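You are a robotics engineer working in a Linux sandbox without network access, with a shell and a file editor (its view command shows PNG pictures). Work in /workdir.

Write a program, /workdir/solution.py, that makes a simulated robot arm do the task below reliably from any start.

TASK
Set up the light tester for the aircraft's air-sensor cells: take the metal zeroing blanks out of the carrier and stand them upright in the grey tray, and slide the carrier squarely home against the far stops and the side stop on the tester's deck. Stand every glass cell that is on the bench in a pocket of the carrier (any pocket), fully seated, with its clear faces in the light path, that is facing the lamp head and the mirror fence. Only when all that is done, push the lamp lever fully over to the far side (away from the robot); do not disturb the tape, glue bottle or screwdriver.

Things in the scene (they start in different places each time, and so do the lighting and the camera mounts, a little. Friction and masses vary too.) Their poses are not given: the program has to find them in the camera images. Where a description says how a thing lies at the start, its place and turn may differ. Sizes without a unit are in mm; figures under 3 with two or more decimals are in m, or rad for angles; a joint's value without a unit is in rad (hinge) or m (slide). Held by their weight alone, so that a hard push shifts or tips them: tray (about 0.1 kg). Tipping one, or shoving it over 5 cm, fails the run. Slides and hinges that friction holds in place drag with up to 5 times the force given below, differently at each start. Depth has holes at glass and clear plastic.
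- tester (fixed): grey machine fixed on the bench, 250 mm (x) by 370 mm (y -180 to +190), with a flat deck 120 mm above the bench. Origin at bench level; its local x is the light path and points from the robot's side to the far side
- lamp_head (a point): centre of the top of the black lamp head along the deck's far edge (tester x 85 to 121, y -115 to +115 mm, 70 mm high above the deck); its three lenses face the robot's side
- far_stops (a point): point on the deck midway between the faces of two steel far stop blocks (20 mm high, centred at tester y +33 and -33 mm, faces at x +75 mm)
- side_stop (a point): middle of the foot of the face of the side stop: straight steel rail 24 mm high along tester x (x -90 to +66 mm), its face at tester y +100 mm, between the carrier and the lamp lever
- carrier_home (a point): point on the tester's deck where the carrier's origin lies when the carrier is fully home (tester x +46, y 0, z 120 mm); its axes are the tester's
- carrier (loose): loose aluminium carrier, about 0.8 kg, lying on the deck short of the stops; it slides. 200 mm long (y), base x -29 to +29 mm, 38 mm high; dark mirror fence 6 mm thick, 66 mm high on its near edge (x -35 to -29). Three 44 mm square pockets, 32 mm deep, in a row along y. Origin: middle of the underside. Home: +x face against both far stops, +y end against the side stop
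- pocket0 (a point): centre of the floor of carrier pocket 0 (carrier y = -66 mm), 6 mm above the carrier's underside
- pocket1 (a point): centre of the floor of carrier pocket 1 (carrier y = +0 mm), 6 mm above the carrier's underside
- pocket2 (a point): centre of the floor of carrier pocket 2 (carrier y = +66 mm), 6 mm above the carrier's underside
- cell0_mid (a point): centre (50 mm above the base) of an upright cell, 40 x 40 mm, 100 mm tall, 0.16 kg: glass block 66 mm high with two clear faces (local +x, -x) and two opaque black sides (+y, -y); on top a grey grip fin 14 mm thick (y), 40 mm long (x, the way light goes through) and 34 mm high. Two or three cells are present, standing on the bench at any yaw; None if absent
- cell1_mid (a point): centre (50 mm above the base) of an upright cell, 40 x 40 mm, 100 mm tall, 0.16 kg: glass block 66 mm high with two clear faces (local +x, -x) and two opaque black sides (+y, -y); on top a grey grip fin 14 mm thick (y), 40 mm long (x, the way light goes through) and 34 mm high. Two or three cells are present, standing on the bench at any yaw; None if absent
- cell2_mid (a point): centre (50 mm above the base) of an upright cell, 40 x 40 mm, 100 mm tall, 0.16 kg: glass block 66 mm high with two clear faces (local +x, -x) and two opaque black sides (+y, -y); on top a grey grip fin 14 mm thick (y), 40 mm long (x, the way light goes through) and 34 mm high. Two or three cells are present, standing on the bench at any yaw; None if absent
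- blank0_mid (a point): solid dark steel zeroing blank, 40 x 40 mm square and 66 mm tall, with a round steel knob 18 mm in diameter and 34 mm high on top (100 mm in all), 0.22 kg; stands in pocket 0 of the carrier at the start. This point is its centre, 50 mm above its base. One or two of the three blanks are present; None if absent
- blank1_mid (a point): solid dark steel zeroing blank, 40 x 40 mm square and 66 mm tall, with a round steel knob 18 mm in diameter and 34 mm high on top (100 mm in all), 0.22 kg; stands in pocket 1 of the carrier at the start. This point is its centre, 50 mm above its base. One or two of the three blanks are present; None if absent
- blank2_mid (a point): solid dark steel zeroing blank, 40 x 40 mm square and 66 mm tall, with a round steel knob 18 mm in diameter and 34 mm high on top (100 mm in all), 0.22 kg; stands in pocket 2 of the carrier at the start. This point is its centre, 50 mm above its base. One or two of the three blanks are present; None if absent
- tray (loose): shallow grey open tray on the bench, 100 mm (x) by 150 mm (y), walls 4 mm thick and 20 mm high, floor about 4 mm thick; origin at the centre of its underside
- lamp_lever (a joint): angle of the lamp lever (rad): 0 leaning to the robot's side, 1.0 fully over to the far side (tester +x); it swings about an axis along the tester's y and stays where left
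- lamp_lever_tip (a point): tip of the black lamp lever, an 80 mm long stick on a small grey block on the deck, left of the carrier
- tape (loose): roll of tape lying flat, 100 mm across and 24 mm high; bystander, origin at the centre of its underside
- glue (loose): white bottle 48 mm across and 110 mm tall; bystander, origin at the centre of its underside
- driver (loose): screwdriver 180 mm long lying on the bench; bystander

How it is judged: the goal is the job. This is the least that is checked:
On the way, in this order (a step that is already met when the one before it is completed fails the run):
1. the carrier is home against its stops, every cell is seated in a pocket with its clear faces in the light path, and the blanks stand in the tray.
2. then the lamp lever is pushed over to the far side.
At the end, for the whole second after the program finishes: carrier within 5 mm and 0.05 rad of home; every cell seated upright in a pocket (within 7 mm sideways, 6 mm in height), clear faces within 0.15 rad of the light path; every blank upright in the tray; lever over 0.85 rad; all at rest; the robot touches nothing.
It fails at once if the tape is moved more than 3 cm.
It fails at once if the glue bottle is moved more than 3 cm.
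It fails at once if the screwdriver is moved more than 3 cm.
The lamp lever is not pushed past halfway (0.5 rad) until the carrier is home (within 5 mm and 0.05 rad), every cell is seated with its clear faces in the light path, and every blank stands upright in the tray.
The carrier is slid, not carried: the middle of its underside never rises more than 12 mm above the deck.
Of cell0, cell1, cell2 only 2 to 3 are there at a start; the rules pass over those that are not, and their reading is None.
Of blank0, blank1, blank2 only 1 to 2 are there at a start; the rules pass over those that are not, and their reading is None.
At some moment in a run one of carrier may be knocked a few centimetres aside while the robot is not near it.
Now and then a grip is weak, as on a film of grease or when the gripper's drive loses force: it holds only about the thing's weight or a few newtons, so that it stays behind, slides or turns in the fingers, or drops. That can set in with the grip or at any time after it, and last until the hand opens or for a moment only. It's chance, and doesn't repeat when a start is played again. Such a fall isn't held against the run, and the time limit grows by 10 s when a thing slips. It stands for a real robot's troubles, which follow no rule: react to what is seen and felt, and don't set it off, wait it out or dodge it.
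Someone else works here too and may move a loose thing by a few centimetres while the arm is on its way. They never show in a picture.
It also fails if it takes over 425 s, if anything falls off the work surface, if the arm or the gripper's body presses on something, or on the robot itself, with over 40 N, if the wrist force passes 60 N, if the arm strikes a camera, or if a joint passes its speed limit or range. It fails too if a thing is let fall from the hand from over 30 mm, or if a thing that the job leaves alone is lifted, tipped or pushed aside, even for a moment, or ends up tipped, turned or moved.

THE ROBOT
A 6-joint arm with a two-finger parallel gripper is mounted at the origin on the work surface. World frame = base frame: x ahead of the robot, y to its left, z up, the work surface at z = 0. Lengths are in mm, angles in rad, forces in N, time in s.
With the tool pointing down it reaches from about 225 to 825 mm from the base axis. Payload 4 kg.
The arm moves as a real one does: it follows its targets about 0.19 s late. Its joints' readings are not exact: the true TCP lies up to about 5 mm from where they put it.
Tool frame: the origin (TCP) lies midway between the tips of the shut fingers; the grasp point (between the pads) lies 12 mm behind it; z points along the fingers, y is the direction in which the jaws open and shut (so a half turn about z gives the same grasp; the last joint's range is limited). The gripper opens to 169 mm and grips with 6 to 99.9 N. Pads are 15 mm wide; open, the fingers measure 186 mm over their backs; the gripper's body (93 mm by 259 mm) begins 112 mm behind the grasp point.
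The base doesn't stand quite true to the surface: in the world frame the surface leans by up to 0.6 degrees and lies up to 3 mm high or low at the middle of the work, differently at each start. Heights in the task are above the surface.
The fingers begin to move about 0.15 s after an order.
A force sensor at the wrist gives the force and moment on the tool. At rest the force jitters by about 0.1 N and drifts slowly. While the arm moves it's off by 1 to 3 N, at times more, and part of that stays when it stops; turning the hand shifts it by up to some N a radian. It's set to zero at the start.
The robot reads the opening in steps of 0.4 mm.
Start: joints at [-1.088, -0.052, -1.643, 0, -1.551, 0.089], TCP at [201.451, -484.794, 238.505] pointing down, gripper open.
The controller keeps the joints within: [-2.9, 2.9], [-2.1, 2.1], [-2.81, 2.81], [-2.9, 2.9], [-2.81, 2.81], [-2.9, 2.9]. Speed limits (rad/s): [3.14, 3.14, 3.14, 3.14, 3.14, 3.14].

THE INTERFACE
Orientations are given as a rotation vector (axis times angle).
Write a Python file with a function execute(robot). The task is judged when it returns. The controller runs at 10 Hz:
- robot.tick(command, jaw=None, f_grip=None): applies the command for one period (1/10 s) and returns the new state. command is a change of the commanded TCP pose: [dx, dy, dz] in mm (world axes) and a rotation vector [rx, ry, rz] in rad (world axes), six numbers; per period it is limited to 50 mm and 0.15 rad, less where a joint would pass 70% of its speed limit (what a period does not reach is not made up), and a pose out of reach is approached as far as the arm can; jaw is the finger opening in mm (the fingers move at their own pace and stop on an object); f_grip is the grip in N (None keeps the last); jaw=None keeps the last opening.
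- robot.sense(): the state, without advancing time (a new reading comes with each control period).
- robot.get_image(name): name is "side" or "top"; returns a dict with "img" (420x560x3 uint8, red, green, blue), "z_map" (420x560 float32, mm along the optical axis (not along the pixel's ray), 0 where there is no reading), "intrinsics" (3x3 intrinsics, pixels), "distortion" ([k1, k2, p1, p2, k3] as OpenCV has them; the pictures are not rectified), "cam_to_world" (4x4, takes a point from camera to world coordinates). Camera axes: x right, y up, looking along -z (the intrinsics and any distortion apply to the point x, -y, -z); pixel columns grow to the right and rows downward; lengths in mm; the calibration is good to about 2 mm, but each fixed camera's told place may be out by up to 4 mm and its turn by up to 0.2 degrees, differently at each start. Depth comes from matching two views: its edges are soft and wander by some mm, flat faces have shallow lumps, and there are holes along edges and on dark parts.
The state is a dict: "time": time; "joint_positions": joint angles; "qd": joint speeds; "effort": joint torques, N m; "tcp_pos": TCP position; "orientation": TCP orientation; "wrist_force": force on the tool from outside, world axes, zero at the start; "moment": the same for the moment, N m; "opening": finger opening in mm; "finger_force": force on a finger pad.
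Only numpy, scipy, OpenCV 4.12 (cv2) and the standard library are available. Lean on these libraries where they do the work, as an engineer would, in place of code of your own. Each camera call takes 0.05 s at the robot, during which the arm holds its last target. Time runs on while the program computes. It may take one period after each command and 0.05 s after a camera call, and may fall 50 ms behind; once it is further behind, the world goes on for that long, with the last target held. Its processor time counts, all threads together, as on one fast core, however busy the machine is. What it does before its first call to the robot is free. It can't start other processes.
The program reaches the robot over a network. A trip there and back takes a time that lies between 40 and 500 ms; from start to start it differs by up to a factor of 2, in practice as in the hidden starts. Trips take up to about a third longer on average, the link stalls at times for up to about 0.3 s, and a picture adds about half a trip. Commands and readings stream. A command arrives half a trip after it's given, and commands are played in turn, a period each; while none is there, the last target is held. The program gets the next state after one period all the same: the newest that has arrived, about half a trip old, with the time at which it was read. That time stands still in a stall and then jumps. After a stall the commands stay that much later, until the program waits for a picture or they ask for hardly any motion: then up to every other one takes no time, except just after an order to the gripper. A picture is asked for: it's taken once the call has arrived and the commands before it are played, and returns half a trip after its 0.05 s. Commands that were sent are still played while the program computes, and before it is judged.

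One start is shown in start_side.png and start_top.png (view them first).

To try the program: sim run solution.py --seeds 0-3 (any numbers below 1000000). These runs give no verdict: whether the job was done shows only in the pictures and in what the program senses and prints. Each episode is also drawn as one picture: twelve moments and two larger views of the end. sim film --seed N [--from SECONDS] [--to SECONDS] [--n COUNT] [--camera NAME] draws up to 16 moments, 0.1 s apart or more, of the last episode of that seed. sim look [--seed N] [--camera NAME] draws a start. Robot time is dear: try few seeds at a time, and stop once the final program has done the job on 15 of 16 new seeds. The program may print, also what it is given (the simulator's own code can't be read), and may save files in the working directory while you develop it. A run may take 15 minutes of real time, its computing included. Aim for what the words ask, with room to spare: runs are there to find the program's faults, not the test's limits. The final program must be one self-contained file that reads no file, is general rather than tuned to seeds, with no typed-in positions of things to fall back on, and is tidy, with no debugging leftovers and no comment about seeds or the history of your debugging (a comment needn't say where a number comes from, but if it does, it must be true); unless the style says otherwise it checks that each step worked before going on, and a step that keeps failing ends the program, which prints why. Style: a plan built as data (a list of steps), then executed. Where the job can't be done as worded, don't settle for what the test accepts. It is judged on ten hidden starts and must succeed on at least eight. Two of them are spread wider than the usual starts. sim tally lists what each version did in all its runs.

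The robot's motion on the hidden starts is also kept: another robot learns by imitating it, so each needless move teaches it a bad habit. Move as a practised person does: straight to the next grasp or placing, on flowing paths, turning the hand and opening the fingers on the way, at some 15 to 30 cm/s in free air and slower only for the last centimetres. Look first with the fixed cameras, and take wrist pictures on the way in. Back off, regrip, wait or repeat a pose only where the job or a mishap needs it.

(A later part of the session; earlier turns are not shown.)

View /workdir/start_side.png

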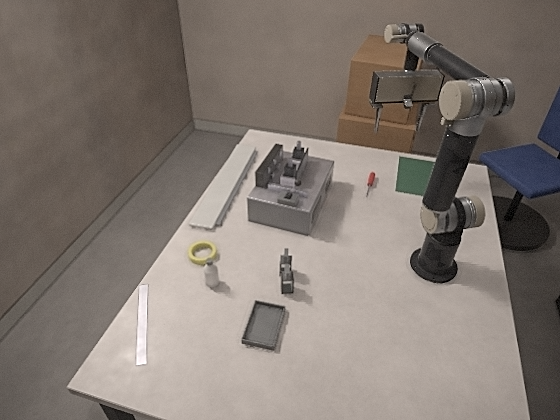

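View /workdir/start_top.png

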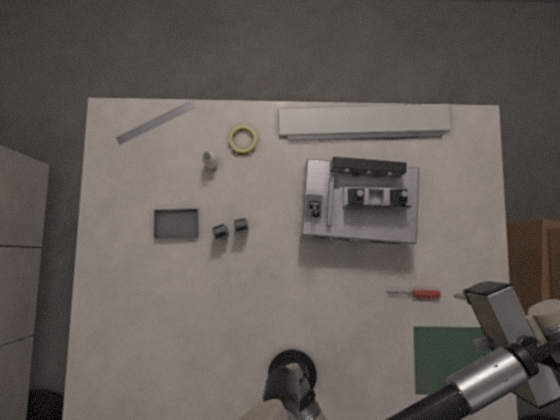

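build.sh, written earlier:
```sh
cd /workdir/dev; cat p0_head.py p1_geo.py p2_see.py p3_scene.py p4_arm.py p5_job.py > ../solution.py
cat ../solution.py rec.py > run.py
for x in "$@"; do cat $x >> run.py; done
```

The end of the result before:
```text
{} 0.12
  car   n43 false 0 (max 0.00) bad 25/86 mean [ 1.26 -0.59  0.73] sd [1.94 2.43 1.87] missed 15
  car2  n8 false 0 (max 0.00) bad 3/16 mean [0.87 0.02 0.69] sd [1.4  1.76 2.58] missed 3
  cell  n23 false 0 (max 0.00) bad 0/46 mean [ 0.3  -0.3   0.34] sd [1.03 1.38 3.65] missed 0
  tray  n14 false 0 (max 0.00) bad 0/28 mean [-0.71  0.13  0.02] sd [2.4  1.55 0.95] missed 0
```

```bash
cd /workdir; cat solution.py
```

```bash
cd /workdir; ls dev; wc -l dev/p*.py; cat dev/bt.py; cat dev/build.sh; cat dev/rec.py; cat dev/drop.py; sim tally
```

```text
"""Set up the light tester: carrier home, blanks in the tray, cells in the pockets, then the lamp lever.

Box models are fitted to the two fixed cameras' pictures. Pushing the carrier against its stops also
tells, by touch, where the pockets lie for the arm. The plan is a list of steps, made from the scene
and made again after a mishap. Poses are 4x4 matrices in the bench frame (the world frame, levelled
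to the work surface); units are mm, rad, N and s.
"""
from collections import Counter, deque, namedtuple
from contextlib import suppress
from itertools import pairwise

import cv2
import numpy as np
from numpy.linalg import inv, norm
from scipy.spatial import ConvexHull, KDTree
from scipy.spatial.transform import Rotation


class Mishap(Exception):
    """A step went wrong: look again and plan again."""


class Collision(Mishap):
    """The hand, or what it holds, has met something."""


class Failure(Exception):
    """The job cannot be finished."""


# ---------------------------------------------------------------- geometry

X, Y, Z = np.eye(3)


def frame(p=(0, 0, 0), rotvec=(0, 0, 0)):
    """4x4 pose (or a stack of them) from a position and a rotation vector."""
    rot = Rotation.from_rotvec(rotvec).as_matrix()
    pose = np.zeros(rot.shape[:-2] + (4, 4))
    pose[..., :3, :3], pose[..., :3, 3], pose[..., 3, 3] = rot, p, 1
    return pose


def flat(x, y, z, yaw):
    return frame((x, y, z), yaw * Z)


def apply(pose, points):
    """Points (n x 3) through a pose or a stack of poses."""
    return np.asarray(points, float) @ np.swapaxes(pose[..., :3, :3], -1, -2) + pose[..., None, :3, 3]


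def point(pose, p):
    return pose[:3, :3] @ np.asarray(p, float) + pose[:3, 3]


def yaw_of(pose):
    return np.arctan2(pose[1, 0], pose[0, 0])


def turn_between(a, b):
    """Rotation vector, in the outer axes, that takes pose a's orientation to pose b's."""
    return Rotation.from_matrix(b[:3, :3] @ a[:3, :3].T).as_rotvec()


def between(a, b, share):
    """The pose (or stack of poses) a given share of the way from a to b."""
    share = np.asarray(share)[..., None]
    return frame(a[:3, 3] + share * (b - a)[:3, 3], share * turn_between(a, b)) @ shifted(a, -a[:3, 3])


def shifted(pose, offset):
    return frame(offset) @ pose


def lattice(*axes):
    return np.stack(np.meshgrid(*axes, indexing="ij"), -1).reshape(-1, len(axes))


class Shape:
    """A union of boxes (x0, x1, y0, y1, z0, z1), with samples of its faces and edges."""

    def __init__(self, boxes, face_step, edge_step, bevel=0., glass=lambda pts: np.zeros(len(pts), bool)):
        self.glass = glass
        boxes = np.array(boxes, float)
        self.lo, self.hi = boxes[:, ::2], boxes[:, 1::2]
        self.corners = np.vstack([lattice(*zip(lo, hi)) for lo, hi in zip(self.lo, self.hi)])
        faces, normals, edges = [], [], []
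        for lo, hi in zip(self.lo, self.hi):
            counts = np.ceil((hi - lo) / face_step).astype(int)
            ticks = [a + (b - a) * (np.arange(n) + .5) / n for a, b, n in zip(lo, hi, counts)]
            for axis in range(3):
                for level, sign in ((lo[axis], -1), (hi[axis], 1)):
                    pts = lattice(*[[level] if i == axis else ticks[i] for i in range(3)])
                    normal = sign * np.eye(3)[axis]
                    pts = pts[self.distance(pts + .2 * normal) > 0]
                    faces.append(pts)
                    normals.append(np.tile(normal, (len(pts), 1)))
                edges += self._edge_pieces(lo, hi, axis, edge_step)
        self.faces, self.normals = np.vstack(faces), np.vstack(normals)
        self.creases = np.array([piece for piece, _ in edges])
        self.edges = np.array([piece + bevel * inward for piece, inward in edges])

    def _edge_pieces(self, lo, hi, axis, step):
        """Pieces (4 points each) of a box's edges along one axis that are creases of the union,
        each with the direction in which rounding moves it."""
        n = int(np.ceil((hi[axis] - lo[axis]) / step))
        along = np.linspace(lo[axis], hi[axis], 4 * n + 2)[1:-1].reshape(n, 4)
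        around = lattice(*[[0] if i == axis else [-.2, .2] for i in range(3)])
        pieces = []
        for corner in lattice(*[[0] if i == axis else [lo[i], hi[i]] for i in range(3)]):
            for run in along:
                piece = corner + np.outer(run, np.eye(3)[axis])
                solid = self.distance(piece.mean(0) + around) < 0
                if solid.sum() % 2:
                    pieces.append((piece, np.sign(around[solid][0]) * (solid.sum() == 1)))
        return pieces

    def distance(self, points):
        """Signed distance of points, given in the shape's frame."""
        q = np.maximum(self.lo - points[..., None, :], points[..., None, :] - self.hi)
        return (norm(np.maximum(q, 0), axis=-1) + np.minimum(q.max(-1), 0)).min(-1)

    def hides(self, points, eye):
        """Whether the shape lies between each point and the eye, all in the shape's frame."""
        ray = eye - points
        ray = (ray / norm(ray, axis=1, keepdims=True) + 1e-9)[:, None]
        a, b = (self.lo + .1 - points[:, None]) / ray, (self.hi - .1 - points[:, None]) / ray
        return (np.maximum(np.minimum(a, b).max(-1), 0) < np.maximum(a, b).min(-1)).any(1)


DECK = 120.
HOME = frame((46, 0, DECK))
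POCKETS = [frame((0, y, 6)) for y in (-66, 0, 66)]
POCKET_DEPTH = 32.
FENCE_BACK, CARRIER_END = -35., -100.
TRAY_FLOOR = 4.
FLOORS = (0, TRAY_FLOOR, DECK, DECK + 6, DECK + 38)
LEVER_PIVOT, LEVER_LENGTH, LEVER_LEAN, LEVER_BALL = (-28., 157., 143.), 80., .5, 11.

TESTER = Shape([(-125, 125, -180, 190, 0, DECK), (85, 121, -115, 115, DECK, 190),
                (-90, 66, 100, 114, DECK, 144)], 25, 40, bevel=1.3)
TESTER_LINES = [((121, -110, 190), (121, 110, 190), X), ((85, -110, 190), (85, 110, 190), X),
                ((-124, -175, 119), (-124, 185, 119), X), ((-120, 189, 119), (120, 189, 119), Y),
                ((-120, -179, 119), (120, -179, 119), Y)]
CARRIER = Shape([(-35, -29, -100, 100, 0, 66), (-29, 29, -100, 100, 0, 6),
                 (-29, -22, -100, 100, 6, 38), (22, 29, -100, 100, 6, 38)]
                + [(-22, 22, a, b, 6, 38) for a, b in ((-100, -88), (-44, -22), (22, 44), (88, 100))],
                11, 23, bevel=.4)
TRAY = Shape([(-46, 46, -71, 71, 0, 4), (-50, -46, -75, 75, 0, 20), (46, 50, -75, 75, 0, 20),
              (-46, 46, -75, -71, 0, 20), (-46, 46, 71, 75, 0, 20)], 15, 26)
CELL = Shape([(-20, 20, -20, 20, 0, 66), (-20, 20, -7, 7, 66, 100)], 7, 22, bevel=.4,
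             glass=lambda pts: (abs(pts[:, 0]) == 20) & (pts[:, 2] < 66))
BLANK = Shape([(-20, 20, -20, 20, 0, 66), (-8, 8, -8, 8, 66, 100)], 7, 22, bevel=.4)
GLUE = Shape([(-24, 24, -24, 24, 0, 72), (-20, 20, -20, 20, 72, 90), (-13, 13, -13, 13, 90, 112)], 50, 120)
BALL = Shape([(-7, 7, -7, 7, 73, 87)], 4, 16)
LEVER = Shape([(-10, 10, -13, 13, 69, 88), (-5, 5, -5, 5, 0, 69)], 50, 120)
LEVER_BLOCK = Shape([(-60, 4, 131, 186, DECK, 146), (-40, -16, 142, 174, 146, 156)], 50, 120)
HAND_BODY = Shape([(-30, 30, -129.5, 129.5, -247, -147)], 14, 34, bevel=.5)


# ---------------------------------------------------------------- pictures and model fitting

DEPTH_WEIGHT = .12


class Camera:
    """A fixed camera, with its pose in the bench frame."""

    def __init__(self, shot):
        self.matrix, self.distortion = shot["intrinsics"], np.asarray(shot["distortion"], float)
        self.told = shot["cam_to_world"] @ np.diag([1., -1, -1, 1])
        self.pose = self.told
        rows, cols = shot["z_map"].shape
        pixels = lattice(np.arange(rows), np.arange(cols))[:, None, ::-1].astype(np.float32)
        rays = cv2.undistortPoints(pixels, self.matrix, self.distortion).reshape(rows, cols, 2)
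        self.rays = np.dstack([rays, np.ones((rows, cols))]).astype(np.float32)

    def project(self, points, poses=np.eye(4)):
        """Pixel columns, rows and depths of points carried by a pose or a stack of poses."""
        move = (inv(self.pose) @ poses).astype(np.float32)
        q = move[..., :3, :3] @ np.asarray(points, np.float32).T + move[..., :3, 3:]
        depth = q[..., 2, :]
        x, y = q[..., 0, :] / depth, q[..., 1, :] / depth
        k1, k2, p1, p2, k3 = self.distortion.tolist()
        r2 = x * x + y * y
        scale = 1 + r2 * (k1 + r2 * (k2 + r2 * k3)) + 2 * p1 * y + 2 * p2 * x
        (fx, _, cx), (_, fy, cy), _ = self.matrix.tolist()
        return fx * (x * scale + p2 * r2) + cx, fy * (y * scale + p1 * r2) + cy, depth


def sample(image, u, v, how=cv2.INTER_NEAREST):
    return cv2.remap(image, np.atleast_2d(u), np.atleast_2d(v), how)


class View:
    """One picture (or the mean of several) from one camera."""

    def __init__(self, camera, shots):
        self.camera = camera
        depths = np.array([s["z_map"] for s in shots])
        self.depth = (depths.sum(0) / np.maximum((depths > 0).sum(0), 1)).astype(np.float32)
        self.grey = sum(cv2.cvtColor(s["img"].astype(np.float32), cv2.COLOR_RGB2GRAY) for s in shots) / len(shots)
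        self.slope = cv2.merge([cv2.Scharr(self.grey, -1, *d, scale=1 / 32) for d in ((1, 0), (0, 1))])
        far = np.where(self.depth > 0, self.depth, np.float32(1e4))
        self.front = np.where(self.depth > 0, self.depth, cv2.erode(far, np.ones((3, 3))))

    def cloud(self):
        """Bench-frame point of each pixel; NaN where there is no depth."""
        depth = np.where(self.depth > 0, self.depth, np.nan)
        return cv2.transform(self.camera.rays * depth[..., None], self.camera.pose[:3])

    def solid_points(self):
        """Points within the arm's reach, without the stray ones along depth edges."""
        cloud = self.cloud()
        jump = cv2.morphologyEx(self.front, cv2.MORPH_GRADIENT, np.ones((3, 3)))
        return cloud[in_reach(cloud) & (jump < 32)]

    def _eye(self, pose):
        return point(inv(pose), self.camera.pose[:3, 3])

    def faces(self, shape, pose):
        eye = self._eye(pose)
        ray = eye - shape.faces
        pts = shape.faces[(ray * shape.normals).sum(1) > .25 * norm(ray, axis=1)]
        return pts[~shape.hides(pts, eye)]

    def edges(self, shape, pose):
        pts = shape.creases.reshape(-1, 3)
        u, v, depth = self.camera.project(pts, pose)
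        hidden = shape.hides(pts, self._eye(pose)) | (sample(self.front, u, v)[0] < depth - 22)
        u, v = u.reshape(-1, 4), v.reshape(-1, 4)
        long = np.hypot(u[:, 3] - u[:, 0], v[:, 3] - v[:, 0]) > 1.5
        return shape.edges[(hidden.reshape(-1, 4).sum(1) < 2) & long]

    def depth_gap(self, faces, poses):
        """How far behind each face sample the measured surface lies; -inf at holes."""
        u, v, depth = self.camera.project(faces, poses)
        seen = sample(self.depth, u, v)
        return np.where(seen > 0, seen - depth, -np.inf)

    def depth_score(self, shape, faces, poses):
        """Samples on the measured surface, or on a hole if of glass, count for a pose; those seen through against."""
        gap = self.depth_gap(faces, poses)
        holes = np.isinf(gap) & shape.glass(faces)
        return (np.exp(-(gap / 11) ** 2) + holes - np.clip((gap - 10) / 15, 0, 1)).sum(1)

    def edge_score(self, edges, poses):
        """Brightness step across each edge piece, compressed so that no single edge dominates."""
        u, v, _ = self.camera.project(edges.reshape(-1, 3), poses)
        slope = sample(self.slope, u, v, cv2.INTER_CUBIC).reshape(len(u), -1, 4, 2).mean(2)
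        du, dv = u[:, 3::4] - u[:, ::4], v[:, 3::4] - v[:, ::4]
        step = (slope[..., 0] * dv - slope[..., 1] * du) / (np.hypot(du, dv) + 1e-6)
        return ((step ** 2 + 1) ** .25).sum(1)


def scores(shape, views, poses, reference, edges=True):
    """How well each of a stack of poses fits; what is visible is decided at the reference pose."""
    total = np.zeros(len(poses))
    for view in views:
        if len(pts := view.faces(shape, reference)):
            total += view.depth_score(shape, pts, poses) * (DEPTH_WEIGHT if edges else 1)
        if edges and len(pts := view.edges(shape, reference)):
            total += view.edge_score(pts, poses)
    return total


def best_of(shape, views, poses, reference, edges=True):
    total = scores(shape, views, poses, reference, edges)
    return poses[total.argmax()], total.max()


def nudges(pose, steps, counts, axes=None):
    """Poses on a lattice around a pose: 3 shifts and 3 turns along given axes (default: the bench's)."""
    grid = lattice(*[s * np.arange(-n, n + 1) if s else [0] for s, n in zip(steps, np.broadcast_to(counts, 6))])
    axes = frame(pose[:3, 3]) if axes is None else axes
    return axes @ frame(grid[:, :3], grid[:, 3:]) @ inv(axes) @ pose


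def planar(shift, turn):
    return np.array([shift, shift, 0, 0, 0, turn])


def refine(shape, views, pose, steps, first=2, axes=None):
    """Fit a pose to edges and depth on ever finer lattices; returns the pose and its score."""
    score = 0
    for scale, count in ((1, first), (.5, 1), (.3, 1), (.17, 1), (.1, 1)):
        pose, score = best_of(shape, views, nudges(pose, np.multiply(steps, scale), count, axes), pose)
    return pose, score


def presence(shape, views, pose):
    """Shares of a shape's face samples that the depth confirms and that it contradicts."""
    gap = np.concatenate([v.depth_gap(v.faces(shape, pose), pose)[0] for v in views])
    return (abs(gap) < 14).mean(), (gap > 22).mean()


def crispness(shape, views, pose):
    """How many of a shape's edge pieces are open to view, and their mean score."""
    seen = [(view, edges) for view in views if len(edges := view.edges(shape, pose))]
    count = sum(len(edges) for _, edges in seen)
    return count, sum(view.edge_score(edges, pose[None])[0] for view, edges in seen) / max(count, 1)


def level(view):
    """Correct a camera's pose so that the bench is its z = 0; returns the bench's pose as told."""
    pts = view.cloud()[::3, ::3].reshape(-1, 3)
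    pts = pts[(abs(pts[:, 2]) < 20) & (np.hypot(pts[:, 0], pts[:, 1]) < 850) & (pts[:, 0] > 150)]
    centre = np.append(pts[:, :2].mean(0), 0)
    terms, keep = pts - centre, np.ones(len(pts), bool)
    terms[:, 2] = 1
    for band in (10, 7, 7, 7):
        plane = np.linalg.lstsq(terms[keep], pts[keep, 2], rcond=None)[0]
        keep = abs(terms @ plane - pts[:, 2]) < band
    bench = frame(centre + plane[2] * Z, (plane[1], -plane[0], 0)) @ frame(-centre)
    view.camera.pose = inv(bench) @ view.camera.pose
    return bench


def blobs(mask, least):
    n, labels, stats, _ = cv2.connectedComponentsWithStats(mask.astype(np.uint8))
    return [labels == i for i in 1 + np.argsort(-stats[1:, cv2.CC_STAT_AREA]) if stats[i, cv2.CC_STAT_AREA] >= least]


def in_reach(cloud):
    radius = np.hypot(cloud[..., 0], cloud[..., 1])
    return (radius > 200) & (radius < 950) & (cloud[..., 0] > 100)


def sharpest_yaw(view, tester):
    """The yaw at which the tester's long edges look sharpest when averaged along their length."""
    turns, sharpness = np.arange(-12, 13) * .0025, 0
< truncated lines 333-1025 >
...END - 7, 8), 80)])
        if not self.calibrated:
            believed = inv(arm.to_world) @ sighted
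            arm.correct((refine(HAND_BODY, [side], believed, (0, 0, 1.5, 0, 0, 0), 6)[0] - believed)[:3, 3])
            self.calibrated = True

    # Moving a cell or a blank

    def pick_up(self, thing, holder, spot):
        """Grip a thing; returns its pose-to-be in the holder."""
        arm = self.arm
        for _ in range(3):
            choice = choose_grasp(self.scene, arm, thing, holder, spot)
            if choice is None:
                raise Mishap(f"there is no room to take hold of the {thing.name}")
            grasp, turned = choice
            believed = thing.pose
            self.travel(believed @ grasp.tool, grasp.jaw)
            views = self.look("side")
            if thing.holder is self.scene.carrier:
                self.follow_carrier(views)
            else:
                self.scene.follow(thing, views)
            if np.allclose(thing.pose, believed):
                break
        self.doubtful = thing
        if presence(thing.shape, views, thing.pose)[1] > .45:
            raise Mishap("it is not where it was")
        arm.glide([(thing.pose @ grasp.tool, NEAR)], limit=12)
        arm.jaw, arm.squeeze = 0, FIRM_GRIP if holder is self.scene.carrier or not thing.upright else LIGHT_GRIP
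        for _ in range(20):
            arm.hold(1)
            if arm.state["opening"] < grasp.width + 3:
                break
        else:
            raise Mishap(f"the fingers closed only to {arm.state['opening']:.0f} mm")
        self.held, self.grasp, self.grip, arm.held_width = thing, grasp, grasp.tool, grasp.width
        return turned

    def see_grip(self, side):
        """Measure how the held cell sits between the pads: it can only shift and turn in their plane."""
        tool = self.arm.pose
        believed, pads = tool @ inv(self.grip), tool @ frame(-PAD_DEPTH * Z)
        axes = believed @ frame(40 * Z)
        pose, score = refine(CELL, [side], believed, (1.5, 0, 1.5, 0, 0, 0), (5, 0, 2, 0, 0, 0), axes)
        slid, _ = best_of(CELL, [side], nudges(believed, (3, 0, 3, 0, .04, 0), (3, 0, 7, 0, 12, 0), pads), believed)
        slid, slid_score = refine(CELL, [side], slid, (1.5, 0, 1.5, 0, .02, 0), 2, slid @ frame(40 * Z))
        slip = inv(believed) @ slid
        if slid_score > 1.08 * score and (abs(slip[2, 3]) > 5.5 or abs(slip[0, 2]) > .05):
            print(f"the {self.held.name} has shifted in the fingers")
            pose = slid
        else:
            pose = believed @ frame(X * (inv(believed) @ pose)[0, 3])
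        if presence(CELL, [side], pose)[1] > .45:
            raise Mishap("it is not seen in the fingers")
        self.grip = inv(pose) @ tool

    def touch_down(self, seat, speed, slack):
        """Lower the held thing until it bears on what is below, which may be up to `slack` mm early."""
        arm = self.arm
        with suppress(Collision):
            arm.glide([(shifted(seat @ self.grip, 3.5 * Z), speed)], limit=6)
        if not arm.feel(-Z, 4.5, 16, TOUCH, speed=12):
            raise Mishap("nothing was felt under it")
        high = (arm.pose @ inv(self.grip) - seat)[2, 3]
        if high > slack:
            raise Mishap(f"it stopped {high:.0f} mm too high")

    def enter_pocket(self, seat):
        """Lower the held cell past the pocket's rim; on the rim, the wrist's moment tells which way to shift.

        Each touch also tells how low the cell hangs, since a weak grip lets it ride up.
        """
        arm, above = self.arm, (POCKET_DEPTH + 3) * Z
        stride, last = np.full(2, 2.2), np.zeros(2)
        arm.glide([(shifted(seat @ self.grip, above + 25 * Z), 1.2 * NEAR), (shifted(seat @ self.grip, above), 60)], 15)
        for _ in range(10):
            depth = (arm.target - shifted(seat @ self.grip, above))[2, 3]
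            if not arm.feel(-Z, 4.5 + depth, 6.5 + depth, TOUCH):
                return seat
            arm.hold(4)
            force, moment = arm.wrench(2)
            if force[2] < TOUCH:
                continue
            print(f"the {self.held.name} is on the pocket's rim")
            on_line = point(arm.pose, -SENSOR_BEHIND * Z) + np.cross(force, moment) / (force @ force)
            contact = on_line + force * (seat[2, 3] + POCKET_DEPTH - on_line[2]) / force[2]
            toward = point(inv(seat), contact)[:2]
            toward *= abs(toward) > .45 * abs(toward).max()
            toward = np.sign(toward) * np.sqrt(abs(toward) / abs(toward).max())
            stride = np.where(toward * last < 0, np.maximum(.7 * stride, 1.4), stride)
            last = np.where(toward != 0, toward, last)
            held = arm.pose @ inv(self.grip)
            self.grip = inv(shifted(held, (seat[2, 3] + POCKET_DEPTH - held[2, 3]) * Z)) @ arm.pose
            lifted = shifted(seat @ self.grip, above + Z)
            seat = seat @ frame(np.append(-stride * toward, 0))
            arm.glide([(lifted, 40), (shifted(seat @ self.grip, above + Z), 10)])
        raise Mishap("it would not go into the pocket")

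    def seat_cell(self, spot):
        scene, carrier = self.scene, self.scene.carrier
        self.travel(shifted(carrier.pose @ spot @ self.grip, AIMING_HEIGHT * Z))
        views = self.look("side", settle=3)
        self.see_grip(views[0])
        self.follow_carrier(views)
        aim = carrier.pose @ spot
        if norm((self.arm.target - aim @ self.grip)[:2, 3]) > 7 or norm(turn_between(self.arm.target, aim @ self.grip)) > .05:
            self.arm.glide([(shifted(aim @ self.grip, AIMING_HEIGHT * Z), NEAR)], limit=15)
        seat = self.enter_pocket(aim)
        self.touch_down(seat, 45, slack=6)
        if norm((seat - aim)[:2, 3]) > 6:
            carrier.local, scene.carrier_home = seat @ inv(spot), False
        self.release(carrier.pose @ spot)

    def stand(self, holder, spot):
        """Stand the held thing in the tray or on the bench; a light grip yields if it hangs lower than thought."""
        if self.held.upright:
            self.arm.squeeze = LIGHT_GRIP
        seat = spot if holder is None else holder.pose @ spot
        self.travel(seat @ self.grip)
        views = self.look("side", settle=2)
        if holder is not None and self.scene.follow(holder, views):
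            seat = holder.pose @ spot
            self.travel(seat @ self.grip)
        self.touch_down(seat, 90, slack=24)
        self.release(seat)

    def release(self, pose):
        arm = self.arm
        arm.jaw, arm.held_width = self.grasp.jaw, None
        self.scene.settle(self.held, pose)
        self.held = self.doubtful = None
        arm.glide([(shifted(arm.pose, .5 * Z), 40)])

    def move(self, thing, holder, spot):
        """Take a thing to its spot. A cell that will not go in is stood on the bench, to be gripped afresh."""
        turned = self.pick_up(thing, holder, spot)
        for attempt in range(4):
            try:
                if holder is not self.scene.carrier:
                    return self.stand(holder, turned)
                if attempt < 1 + self.scene.carrier_home:
                    return self.seat_cell(turned)
                self.stand(None, free_spot(self.scene, thing) @ flat(0, 0, 0, yaw_of(holder.pose @ turned)))
                break
            except Mishap as trouble:
                if self.arm.held_width is None:
                    raise
                print(f"the {thing.name}: {trouble}")
        else:
            raise Failure(f"the {thing.name} could not be set down")
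        self.doubtful = thing
        raise Mishap("it had to be stood on the bench")

    # The lever

    def inspect(self):
        """Look the set-up over before the lamp is lit."""
        scene = self.scene
        self.travel(self.arm.target)
        views = self.look("side", "top")
        self.follow_carrier(views)
        if not scene.carrier_home:
            raise Mishap("the carrier is not home")
        scene.follow(scene.tray, views)
        for thing in scene.pieces:
            if presence(thing.shape, views, thing.pose)[1] > .3:
                self.doubtful = thing
                raise Mishap(f"the {thing.name} is not standing in its place")

    def throw_lever(self):
        """Push the lever's ball with the shut fingers until the lever meets its stop."""
        arm, lever, tester = self.arm, self.scene.lever, self.scene.tester.pose
        ahead = tester[:3, 0]
        ball, over = (point(pose, LEVER_LENGTH * Z) for pose in (lever.local, lever_at(1.)))
        start, end = (tester @ frame((x - LEVER_BALL - PAD_WIDTH / 2, over[1], over[2] - 10)) @ DOWN
                      for x in (ball[0] - 20, over[0]))
        self.travel(start, 0, [(start, NEAR), (shifted(end, -6 * ahead), 90)])
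        arm.tare(4)
        arm.feel(ahead, 7, 14, 6, speed=12, lead=6)
        back = shifted(arm.pose, -12 * ahead)
        arm.glide([(back, 80), (shifted(back, 90 * Z), NEAR)])
        angle = lever_angle(self.look("side"), tester)
        lever.local = lever_at(angle)
        print(f"the lever stands at {angle:.2f} rad")
        if angle < .88:
            raise Mishap("the lever is not fully over")

    # After a mishap

    def recover(self):
        """Open the hand, get clear, and find out where things are now."""
        arm, scene, thing = self.arm, self.scene, self.doubtful
        self.held = None
        if thing is not None:
            arm.jaw = max(arm.state["opening"] + 16, 40)
            arm.hold(3)
        self.travel(arm.target)
        if thing is not None:
            views = self.look("side", settle=3)
            pose = thing.pose if thing.holder else scene.moved(thing, views, thing.pose)
            if not thing.holder:
                pose, _ = refine(thing.shape, views, pose, planar(1.5, .05), 3)
            seen, through = presence(thing.shape, views, pose)
            if seen > .3 and through < .15:
                return scene.settle(thing, pose)
        self.travel(STANDBY)
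        views = self.look("top", "side", settle=4)
        pose = find_carrier(views, scene.tester.pose)
        if norm(apply(pose, CARRIER.corners) - apply(scene.carrier.pose, CARRIER.corners), axis=1).max() > 5:
            scene.carrier.local, scene.carrier_home = pose, False
        scene.follow(scene.tray, views)
        scene.search([p for p in scene.pieces if p is thing or presence(p.shape, views, p.pose)[1] > .3], views)


# ---------------------------------------------------------------- the plan

Step = namedtuple("Step", "text action args")
TRIES = 4


def free_spot(scene, thing):
    """An open place on the bench near a thing, with room for the tilted hand around it."""
    spots = lattice(np.arange(200, 660, 20), np.arange(-560, 561, 20), [0])
    relief = scene.relief(thing)
    crowding = (relief.grown(76).at(spots) > 0) * 1e3 + (relief.grown(170).at(spots) > 115) * 400
    awkward = 3 * np.maximum(abs(norm(spots, axis=1) - 520) - 70, 0)
    return frame(spots[(crowding + awkward + norm(spots - thing.pose[:3, 3], axis=1)).argmin()])


def rescue(scene, arm, thing, holder, spot):
    """Steps that stand up a fallen thing; where it lies too cramped for that, it is first laid in the open."""
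    where = "in the tray" if holder else "on the bench"
    steps = [Step(f"stand the {thing.name} {where}", Job.move, (thing, holder, spot))]
    if not thing.upright and choose_grasp(scene, arm, thing, holder, spot) is None:
        x, y, _ = (free_spot(scene, thing) if holder else spot)[:3, 3]
        heading = np.arctan2(y, x) + np.copysign(np.pi / 2, y - scene.tester.pose[1, 3])
        roll = np.pi / 2 * round(np.arctan2(thing.pose[2, 1], -thing.pose[2, 0]) / (np.pi / 2))
        lying = flat(x, y, 20, heading) @ frame(rotvec=np.pi / 2 * Y) @ flat(0, 0, -44, roll)
        steps.insert(0, Step(f"lay the {thing.name} in the open", Job.move, (thing, None, lying)))
    return steps


def make_plan(scene, arm):
    """What is left to do. Blanks and cells take turns, so that the hand seldom travels empty."""
    carrier, tray, hand = scene.carrier, scene.tray, arm.target
    blanks = sorted((b for b in scene.blanks if not scene.in_place(b)), key=lambda b: (b.holder is carrier, b.local[1, 3]))
    cells = [c for c in scene.cells if not scene.in_place(c)]
    taken = [b.local[1, 3] for b in scene.blanks if b.holder is tray]
    slots = [0] if len(scene.blanks) == 1 else [-np.copysign(38, taken[0])] if taken else [33, -33]
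    slots.sort(key=lambda y: point(tray.pose, y * Y)[1])
    unloads = [(b, frame((0, y, TRAY_FLOOR))) for b, y in zip(blanks, slots)]

    plan = []
    while unloads and unloads[0][0].holder is not carrier:
        blank, slot = unloads.pop(0)
        plan += rescue(scene, arm, blank, tray, slot)
    strays = [c for c in cells if not c.upright or c.pose[2, 3] > 15]
    for cell in strays:
        plan += rescue(scene, arm, cell, None, free_spot(scene, cell))
    if not scene.carrier_home:
        plan.append(Step("slide the carrier home", Job.slide_home, ()))

    at_cell = not plan and any(norm((c.pose - hand)[:2, 3]) < 150 for c in cells)
    cells.sort(key=lambda c: (c not in strays, norm((c.pose - (hand if at_cell else tray.pose))[:2, 3])))
    filled = {p: round(p.local[1, 3]) for p in scene.pieces if p.holder is carrier and p not in strays}
    cell_first = (at_cell or bool(strays)) and len(filled) < len(POCKETS)
    while unloads or cells:
        if unloads and not cell_first:
            blank, slot = unloads.pop(0)
            del filled[blank]
            plan.append(Step(f"stand the {blank.name} in the tray", Job.move, (blank, tray, slot)))
        if cells:
            cell = cells.pop(0)
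            pocket = next(p for p in POCKETS[::-1] if round(p[1, 3]) not in filled.values())
            filled[cell] = round(pocket[1, 3])
            plan.append(Step(f"seat the {cell.name}", Job.move, (cell, carrier, pocket)))
        cell_first = False
    return plan + [Step("inspect the set-up", Job.inspect, ()), Step("push the lamp lever over", Job.throw_lever, ())]


def execute(robot):
    try:
        job = Job(robot)
        plan, failed = make_plan(job.scene, job.arm), Counter()
        while plan:
            step, was_home = plan.pop(0), job.scene.carrier_home
            print(f"{job.arm.state['time']:5.1f} s: {step.text}")
            try:
                step.action(job, *step.args)
                if was_home and not job.scene.carrier_home:
                    plan = make_plan(job.scene, job.arm)
            except Mishap as trouble:
                print(f"mishap: {trouble}")
                failed[step.text] += 1
                if failed[step.text] == TRIES:
                    raise Failure(f"could not {step.text} in {TRIES} tries") from trouble
                job.recover()
                job.doubtful = None
                plan = make_plan(job.scene, job.arm)
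        print("done")
    except (Failure, Mishap) as reason:
        print(f"stopped: {reason}")
```

```text
bt.py
bt2.py
build.sh
c.py
cal.py
chk.py
dr.py
drop.py
e1.py
e2.py
ed.py
ff.py
grab.py
hv.py
hv2.py
hv3.py
lg.py
mini.py
p0_head.py
p1_geo.py
p2_see.py
p3_scene.py
p4_arm.py
p5_job.py
pl.py
probe.py
rec.py
run.py
t1.py
t2.py
t3.py
t4.py
t5.py
t6.py
t7.py
v1.py
v2.py
v3.py
v4.py
v5.py
v6.py
v7.py
v8.py
v9.py
   30 dev/p0_head.py
  131 dev/p1_geo.py
  350 dev/p2_see.py
  178 dev/p3_scene.py
  170 dev/p4_arm.py
  468 dev/p5_job.py
    5 dev/pl.py
   12 dev/probe.py
 1344 total
from dr import *
import solution as SO, glob, io, contextlib
from multiprocessing import Pool
cases=[]
rng=np.random.default_rng(0)
for f in sorted(glob.glob('../data/r*.pkl')):
    k=f[-9:-4]; log,pics,EV=rload(k)
    S=Scene(*[View(Camera(p['f']),[p['f']]) for p in pics[:2]]); home=S.tester.pose@HOME; init={t.name:t.pose for t in S.things()}
    for n,e in enumerate(pics):
        if n<3 or e['name']!='side': continue
        nx=pics[min(n+1,len(pics)-1)]; V=[view(e)]; th=e['things']; H=tool(e)
        if nx['name']=='top' and nx['i']==e['i']: V2=V+[view(nx)]
        else: V2=None
        near=lambda p,r:norm((H-p)[:2,3])<r
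        if near(home,120) and np.allclose(th['carrier'],home) and np.allclose(nx['things']['carrier'],home):
            cases.append((k,S,th,e['held'],'carrier',V,'car'))
            if V2: cases.append((k,S,th,e['held'],'carrier',V2,'car2'))
        for c in S.cells:
            if c.name in th and e['held'] is None and near(th[c.name],10) and np.allclose(th[c.name],init[c.name],atol=3) and np.allclose(nx['things'][c.name],th[c.name]) and presence(CELL,V,th[c.name])[1]<.25: cases.append((k,S,th,None,c.name,V,'cell'))
        if e['held'] and near(th['tray'],60): cases.append((k,S,th,e['held'],'tray',V,'tray'))
offs=rng.uniform(size=(len(cases),2,3))
def one(a):
    i,par,dw=a; 
    k,S,th,held,name,V,kind=cases[i]; out=[]
    for j in range(3):
        S.carrier.local=th['carrier']; S.tray.local=th['tray']
        for p in S.pieces:
            if p.name in th: S.settle(p,th[p.name] if p.name!=held else frame((0,900,0)))
        t=[x for x in S.things() if x.name==name][0]; truth=t.pose
        if j:
            u=offs[i,j-1]; ang=u[0]*6.28; t.local=truth@flat((20+25*u[1])*np.cos(ang),(20+25*u[1])*np.sin(ang),0,(u[2]-.5)*.3)
        with contextlib.redirect_stdout(io.StringIO()): m=S.follow(t,V)
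        d=inv(truth)@t.pose; out.append((kind,j>0,d[0,3],d[1,3],yaw_of(d),float(m)))
    return out
if __name__=='__main__':
  base={}
  with Pool(4) as P:
    for par,dw in eval(sys.argv[1]):
        R=[r for o in P.map(one,[(i,dict(base,**par),dw) for i in range(len(cases))]) for r in o]; print(par,dw)
        for kind in('car','car2','cell','tray'):
            a=np.array([r[2:] for r in R if r[0]==kind and r[1]]); b=np.array([r[2:] for r in R if r[0]==kind and not r[1]]); e=np.hypot(a[:,0],a[:,1]); g=e<6
            print('  %-5s n%d false %d (max %.2f) bad %d/%d'%(kind,len(b),b[:,3].sum(),b[:,3].max(),(~g).sum(),len(g)),'mean',a[g,:3].mean(0)*[1,1,100],'sd',a[g,:3].std(0)*[1,1,100],'missed',(a[:,3]==0).sum())
cd /workdir/dev; cat p0_head.py p1_geo.py p2_see.py p3_scene.py p4_arm.py p5_job.py > ../solution.py
cat ../solution.py rec.py > run.py
for x in "$@"; do cat $x >> run.py; done

import pickle, traceback, copy, time as _time, builtins
_execute=execute; EV=[]; CUR={}
class Rec:
    def __init__(s,r): s.r=r; s.log=[]; s.pics=[]
    def sense(s): return s.r.sense()
    def tick(s,c,**k):
        st=s.r.tick(c,**k); j=CUR['job']; s.log.append(dict(st,c=np.array(c),jaw=k.get('jaw'),cmd=j.arm.command.copy(),tw=j.arm.to_world.copy())); return st
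    def get_image(s,n):
        f=s.r.get_image(n); j=CUR.get('job'); st=s.r.sense(); e=dict(name=n,f=dict(f,z_map=f['z_map'].astype(np.float16) if len(s.pics)>1 else f['z_map']),s=st,i=len(s.log))
        if j is not None and hasattr(j,'held'):
            e.update(tw=j.arm.to_world.copy(),cam=j.cameras[n].pose.copy(),held=j.held.name if j.held else None,grip=j.grip,things={t.name:t.pose.copy() for t in j.scene.things()})
        s.pics.append(e); return f
_ji=Job.__init__
def _init(self,r): CUR['job']=self; _ji(self,r)
Job.__init__=_init
def print(*a):
    R=CUR['R']; EV.append((len(R.log),' '.join(map(str,a)))); builtins.print(*a)
def note(k,v): EV.append((len(CUR['R'].log),(k,v)))
_co=Arm.correct
def _c(self,o): print('   correct',np.round(o,2)); _co(self,o)
Arm.correct=_c
_sg=Job.see_grip
def _s(self,side):
    g=self.grip; _sg(self,side); d=inv(g)@self.grip; print('   grip',np.round(d[:3,3],2),np.round(turn_between(np.eye(4),d),3))
Job.see_grip=_s
def execute(robot):
    R=CUR['R']=Rec(robot); EV.clear(); CUR.pop('job',None)
    try: _execute(R)
    except Exception: builtins.print(traceback.format_exc())
    finally:
        k='%05d'%(abs(R.pics[0]['f']['cam_to_world'][0,3])*100); builtins.print('rec',k)
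        pickle.dump((R.log,R.pics[:48],EV),open('/workdir/data/r%s.pkl'%k,'wb'))

_tk=Arm.tick
def _tick(self,pose):
    j=CUR['job']
    if j.held is not None and self.held_width:
        kind=j.held.name[0]; n=CUR.setdefault('n',{}); z=pose[2,3]; L=inv(j.scene.tester.pose)@pose; u=CUR['u']
        want={'b':(L[1,3]>u[0]),'c':(z>190 and L[1,3]<u[1])}[kind]
        if want and kind not in n: n[kind]=1; self.jaw=30; print('   DROP',L[:3,3].round())
    _tk(self,pose)
    if j.held is not None and self.held_width and self.jaw==30 and self.state['opening']>26: self.jaw=0
Arm.tick=_tick
_ex2=execute
def execute(r):
    CUR['n']={}; g=np.random.default_rng(); CUR['u']=(g.uniform(60,380),g.uniform(70,260)); _ex2(r)
_se=Scene.settle
def _set(self,t,p): _se(self,t,p); print('   settle',t.name,(inv(self.tester.pose)@p)[:3,3].round(),'axis',p[:3,2].round(2),'x',p[:3,0].round(2),t.holder and t.holder.name)
Scene.settle=_set
version 1, dev/grab.py: 1 runs, on seeds 0; peak wrist force 0 N, highest fall 0 mm, largest shift of a thing to be left alone 0 mm
version 2, dev/grab.py: 11 runs, on seeds 1-11; peak wrist force 0 N, highest fall 0 mm, largest shift of a thing to be left alone 0 mm
version 3, dev/e1.py: 1 runs, on seeds 0; peak wrist force 17 N, highest fall 0 mm, largest shift of a thing to be left alone 0 mm
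version 4, dev/run.py: 1 runs, on seeds 0; peak wrist force 61 N, highest fall 0 mm, largest shift of a thing to be left alone 0 mm
version 5, dev/e2.py: 1 runs, on seeds 0; peak wrist force 1 N, highest fall 0 mm, largest shift of a thing to be left alone 0 mm
version 6, dev/run.py: 1 runs, on seeds 0; peak wrist force 30 N, highest fall 0 mm, largest shift of a thing to be left alone 0 mm
version 7, dev/run.py: 4 runs, on seeds 1-4; peak wrist force 41 N, highest fall 1 mm, largest shift of a thing to be left alone 0 mm
version 8, dev/run.py: 3 runs, on seeds 1-3; peak wrist force 29 N, highest fall 0 mm, largest shift of a thing to be left alone 0 mm
version 9, dev/run.py: 4 runs, on seeds 5-8; peak wrist force 44 N, highest fall 0 mm, largest shift of a thing to be left alone 0 mm
version 10, dev/run.py: 1 runs, on seeds 9; peak wrist force 24 N, highest fall 156 mm, largest shift of a thing to be left alone 0 mm
version 11, dev/run.py: 3 runs, on seeds 9-11; peak wrist force 38 N, highest fall 142 mm, largest shift of a thing to be left alone 0 mm
version 12, dev/run.py: 3 runs, on seeds 12-14; peak wrist force 29 N, highest fall 108 mm, largest shift of a thing to be left alone 0 mm
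The program as it stands hasn't run.
```

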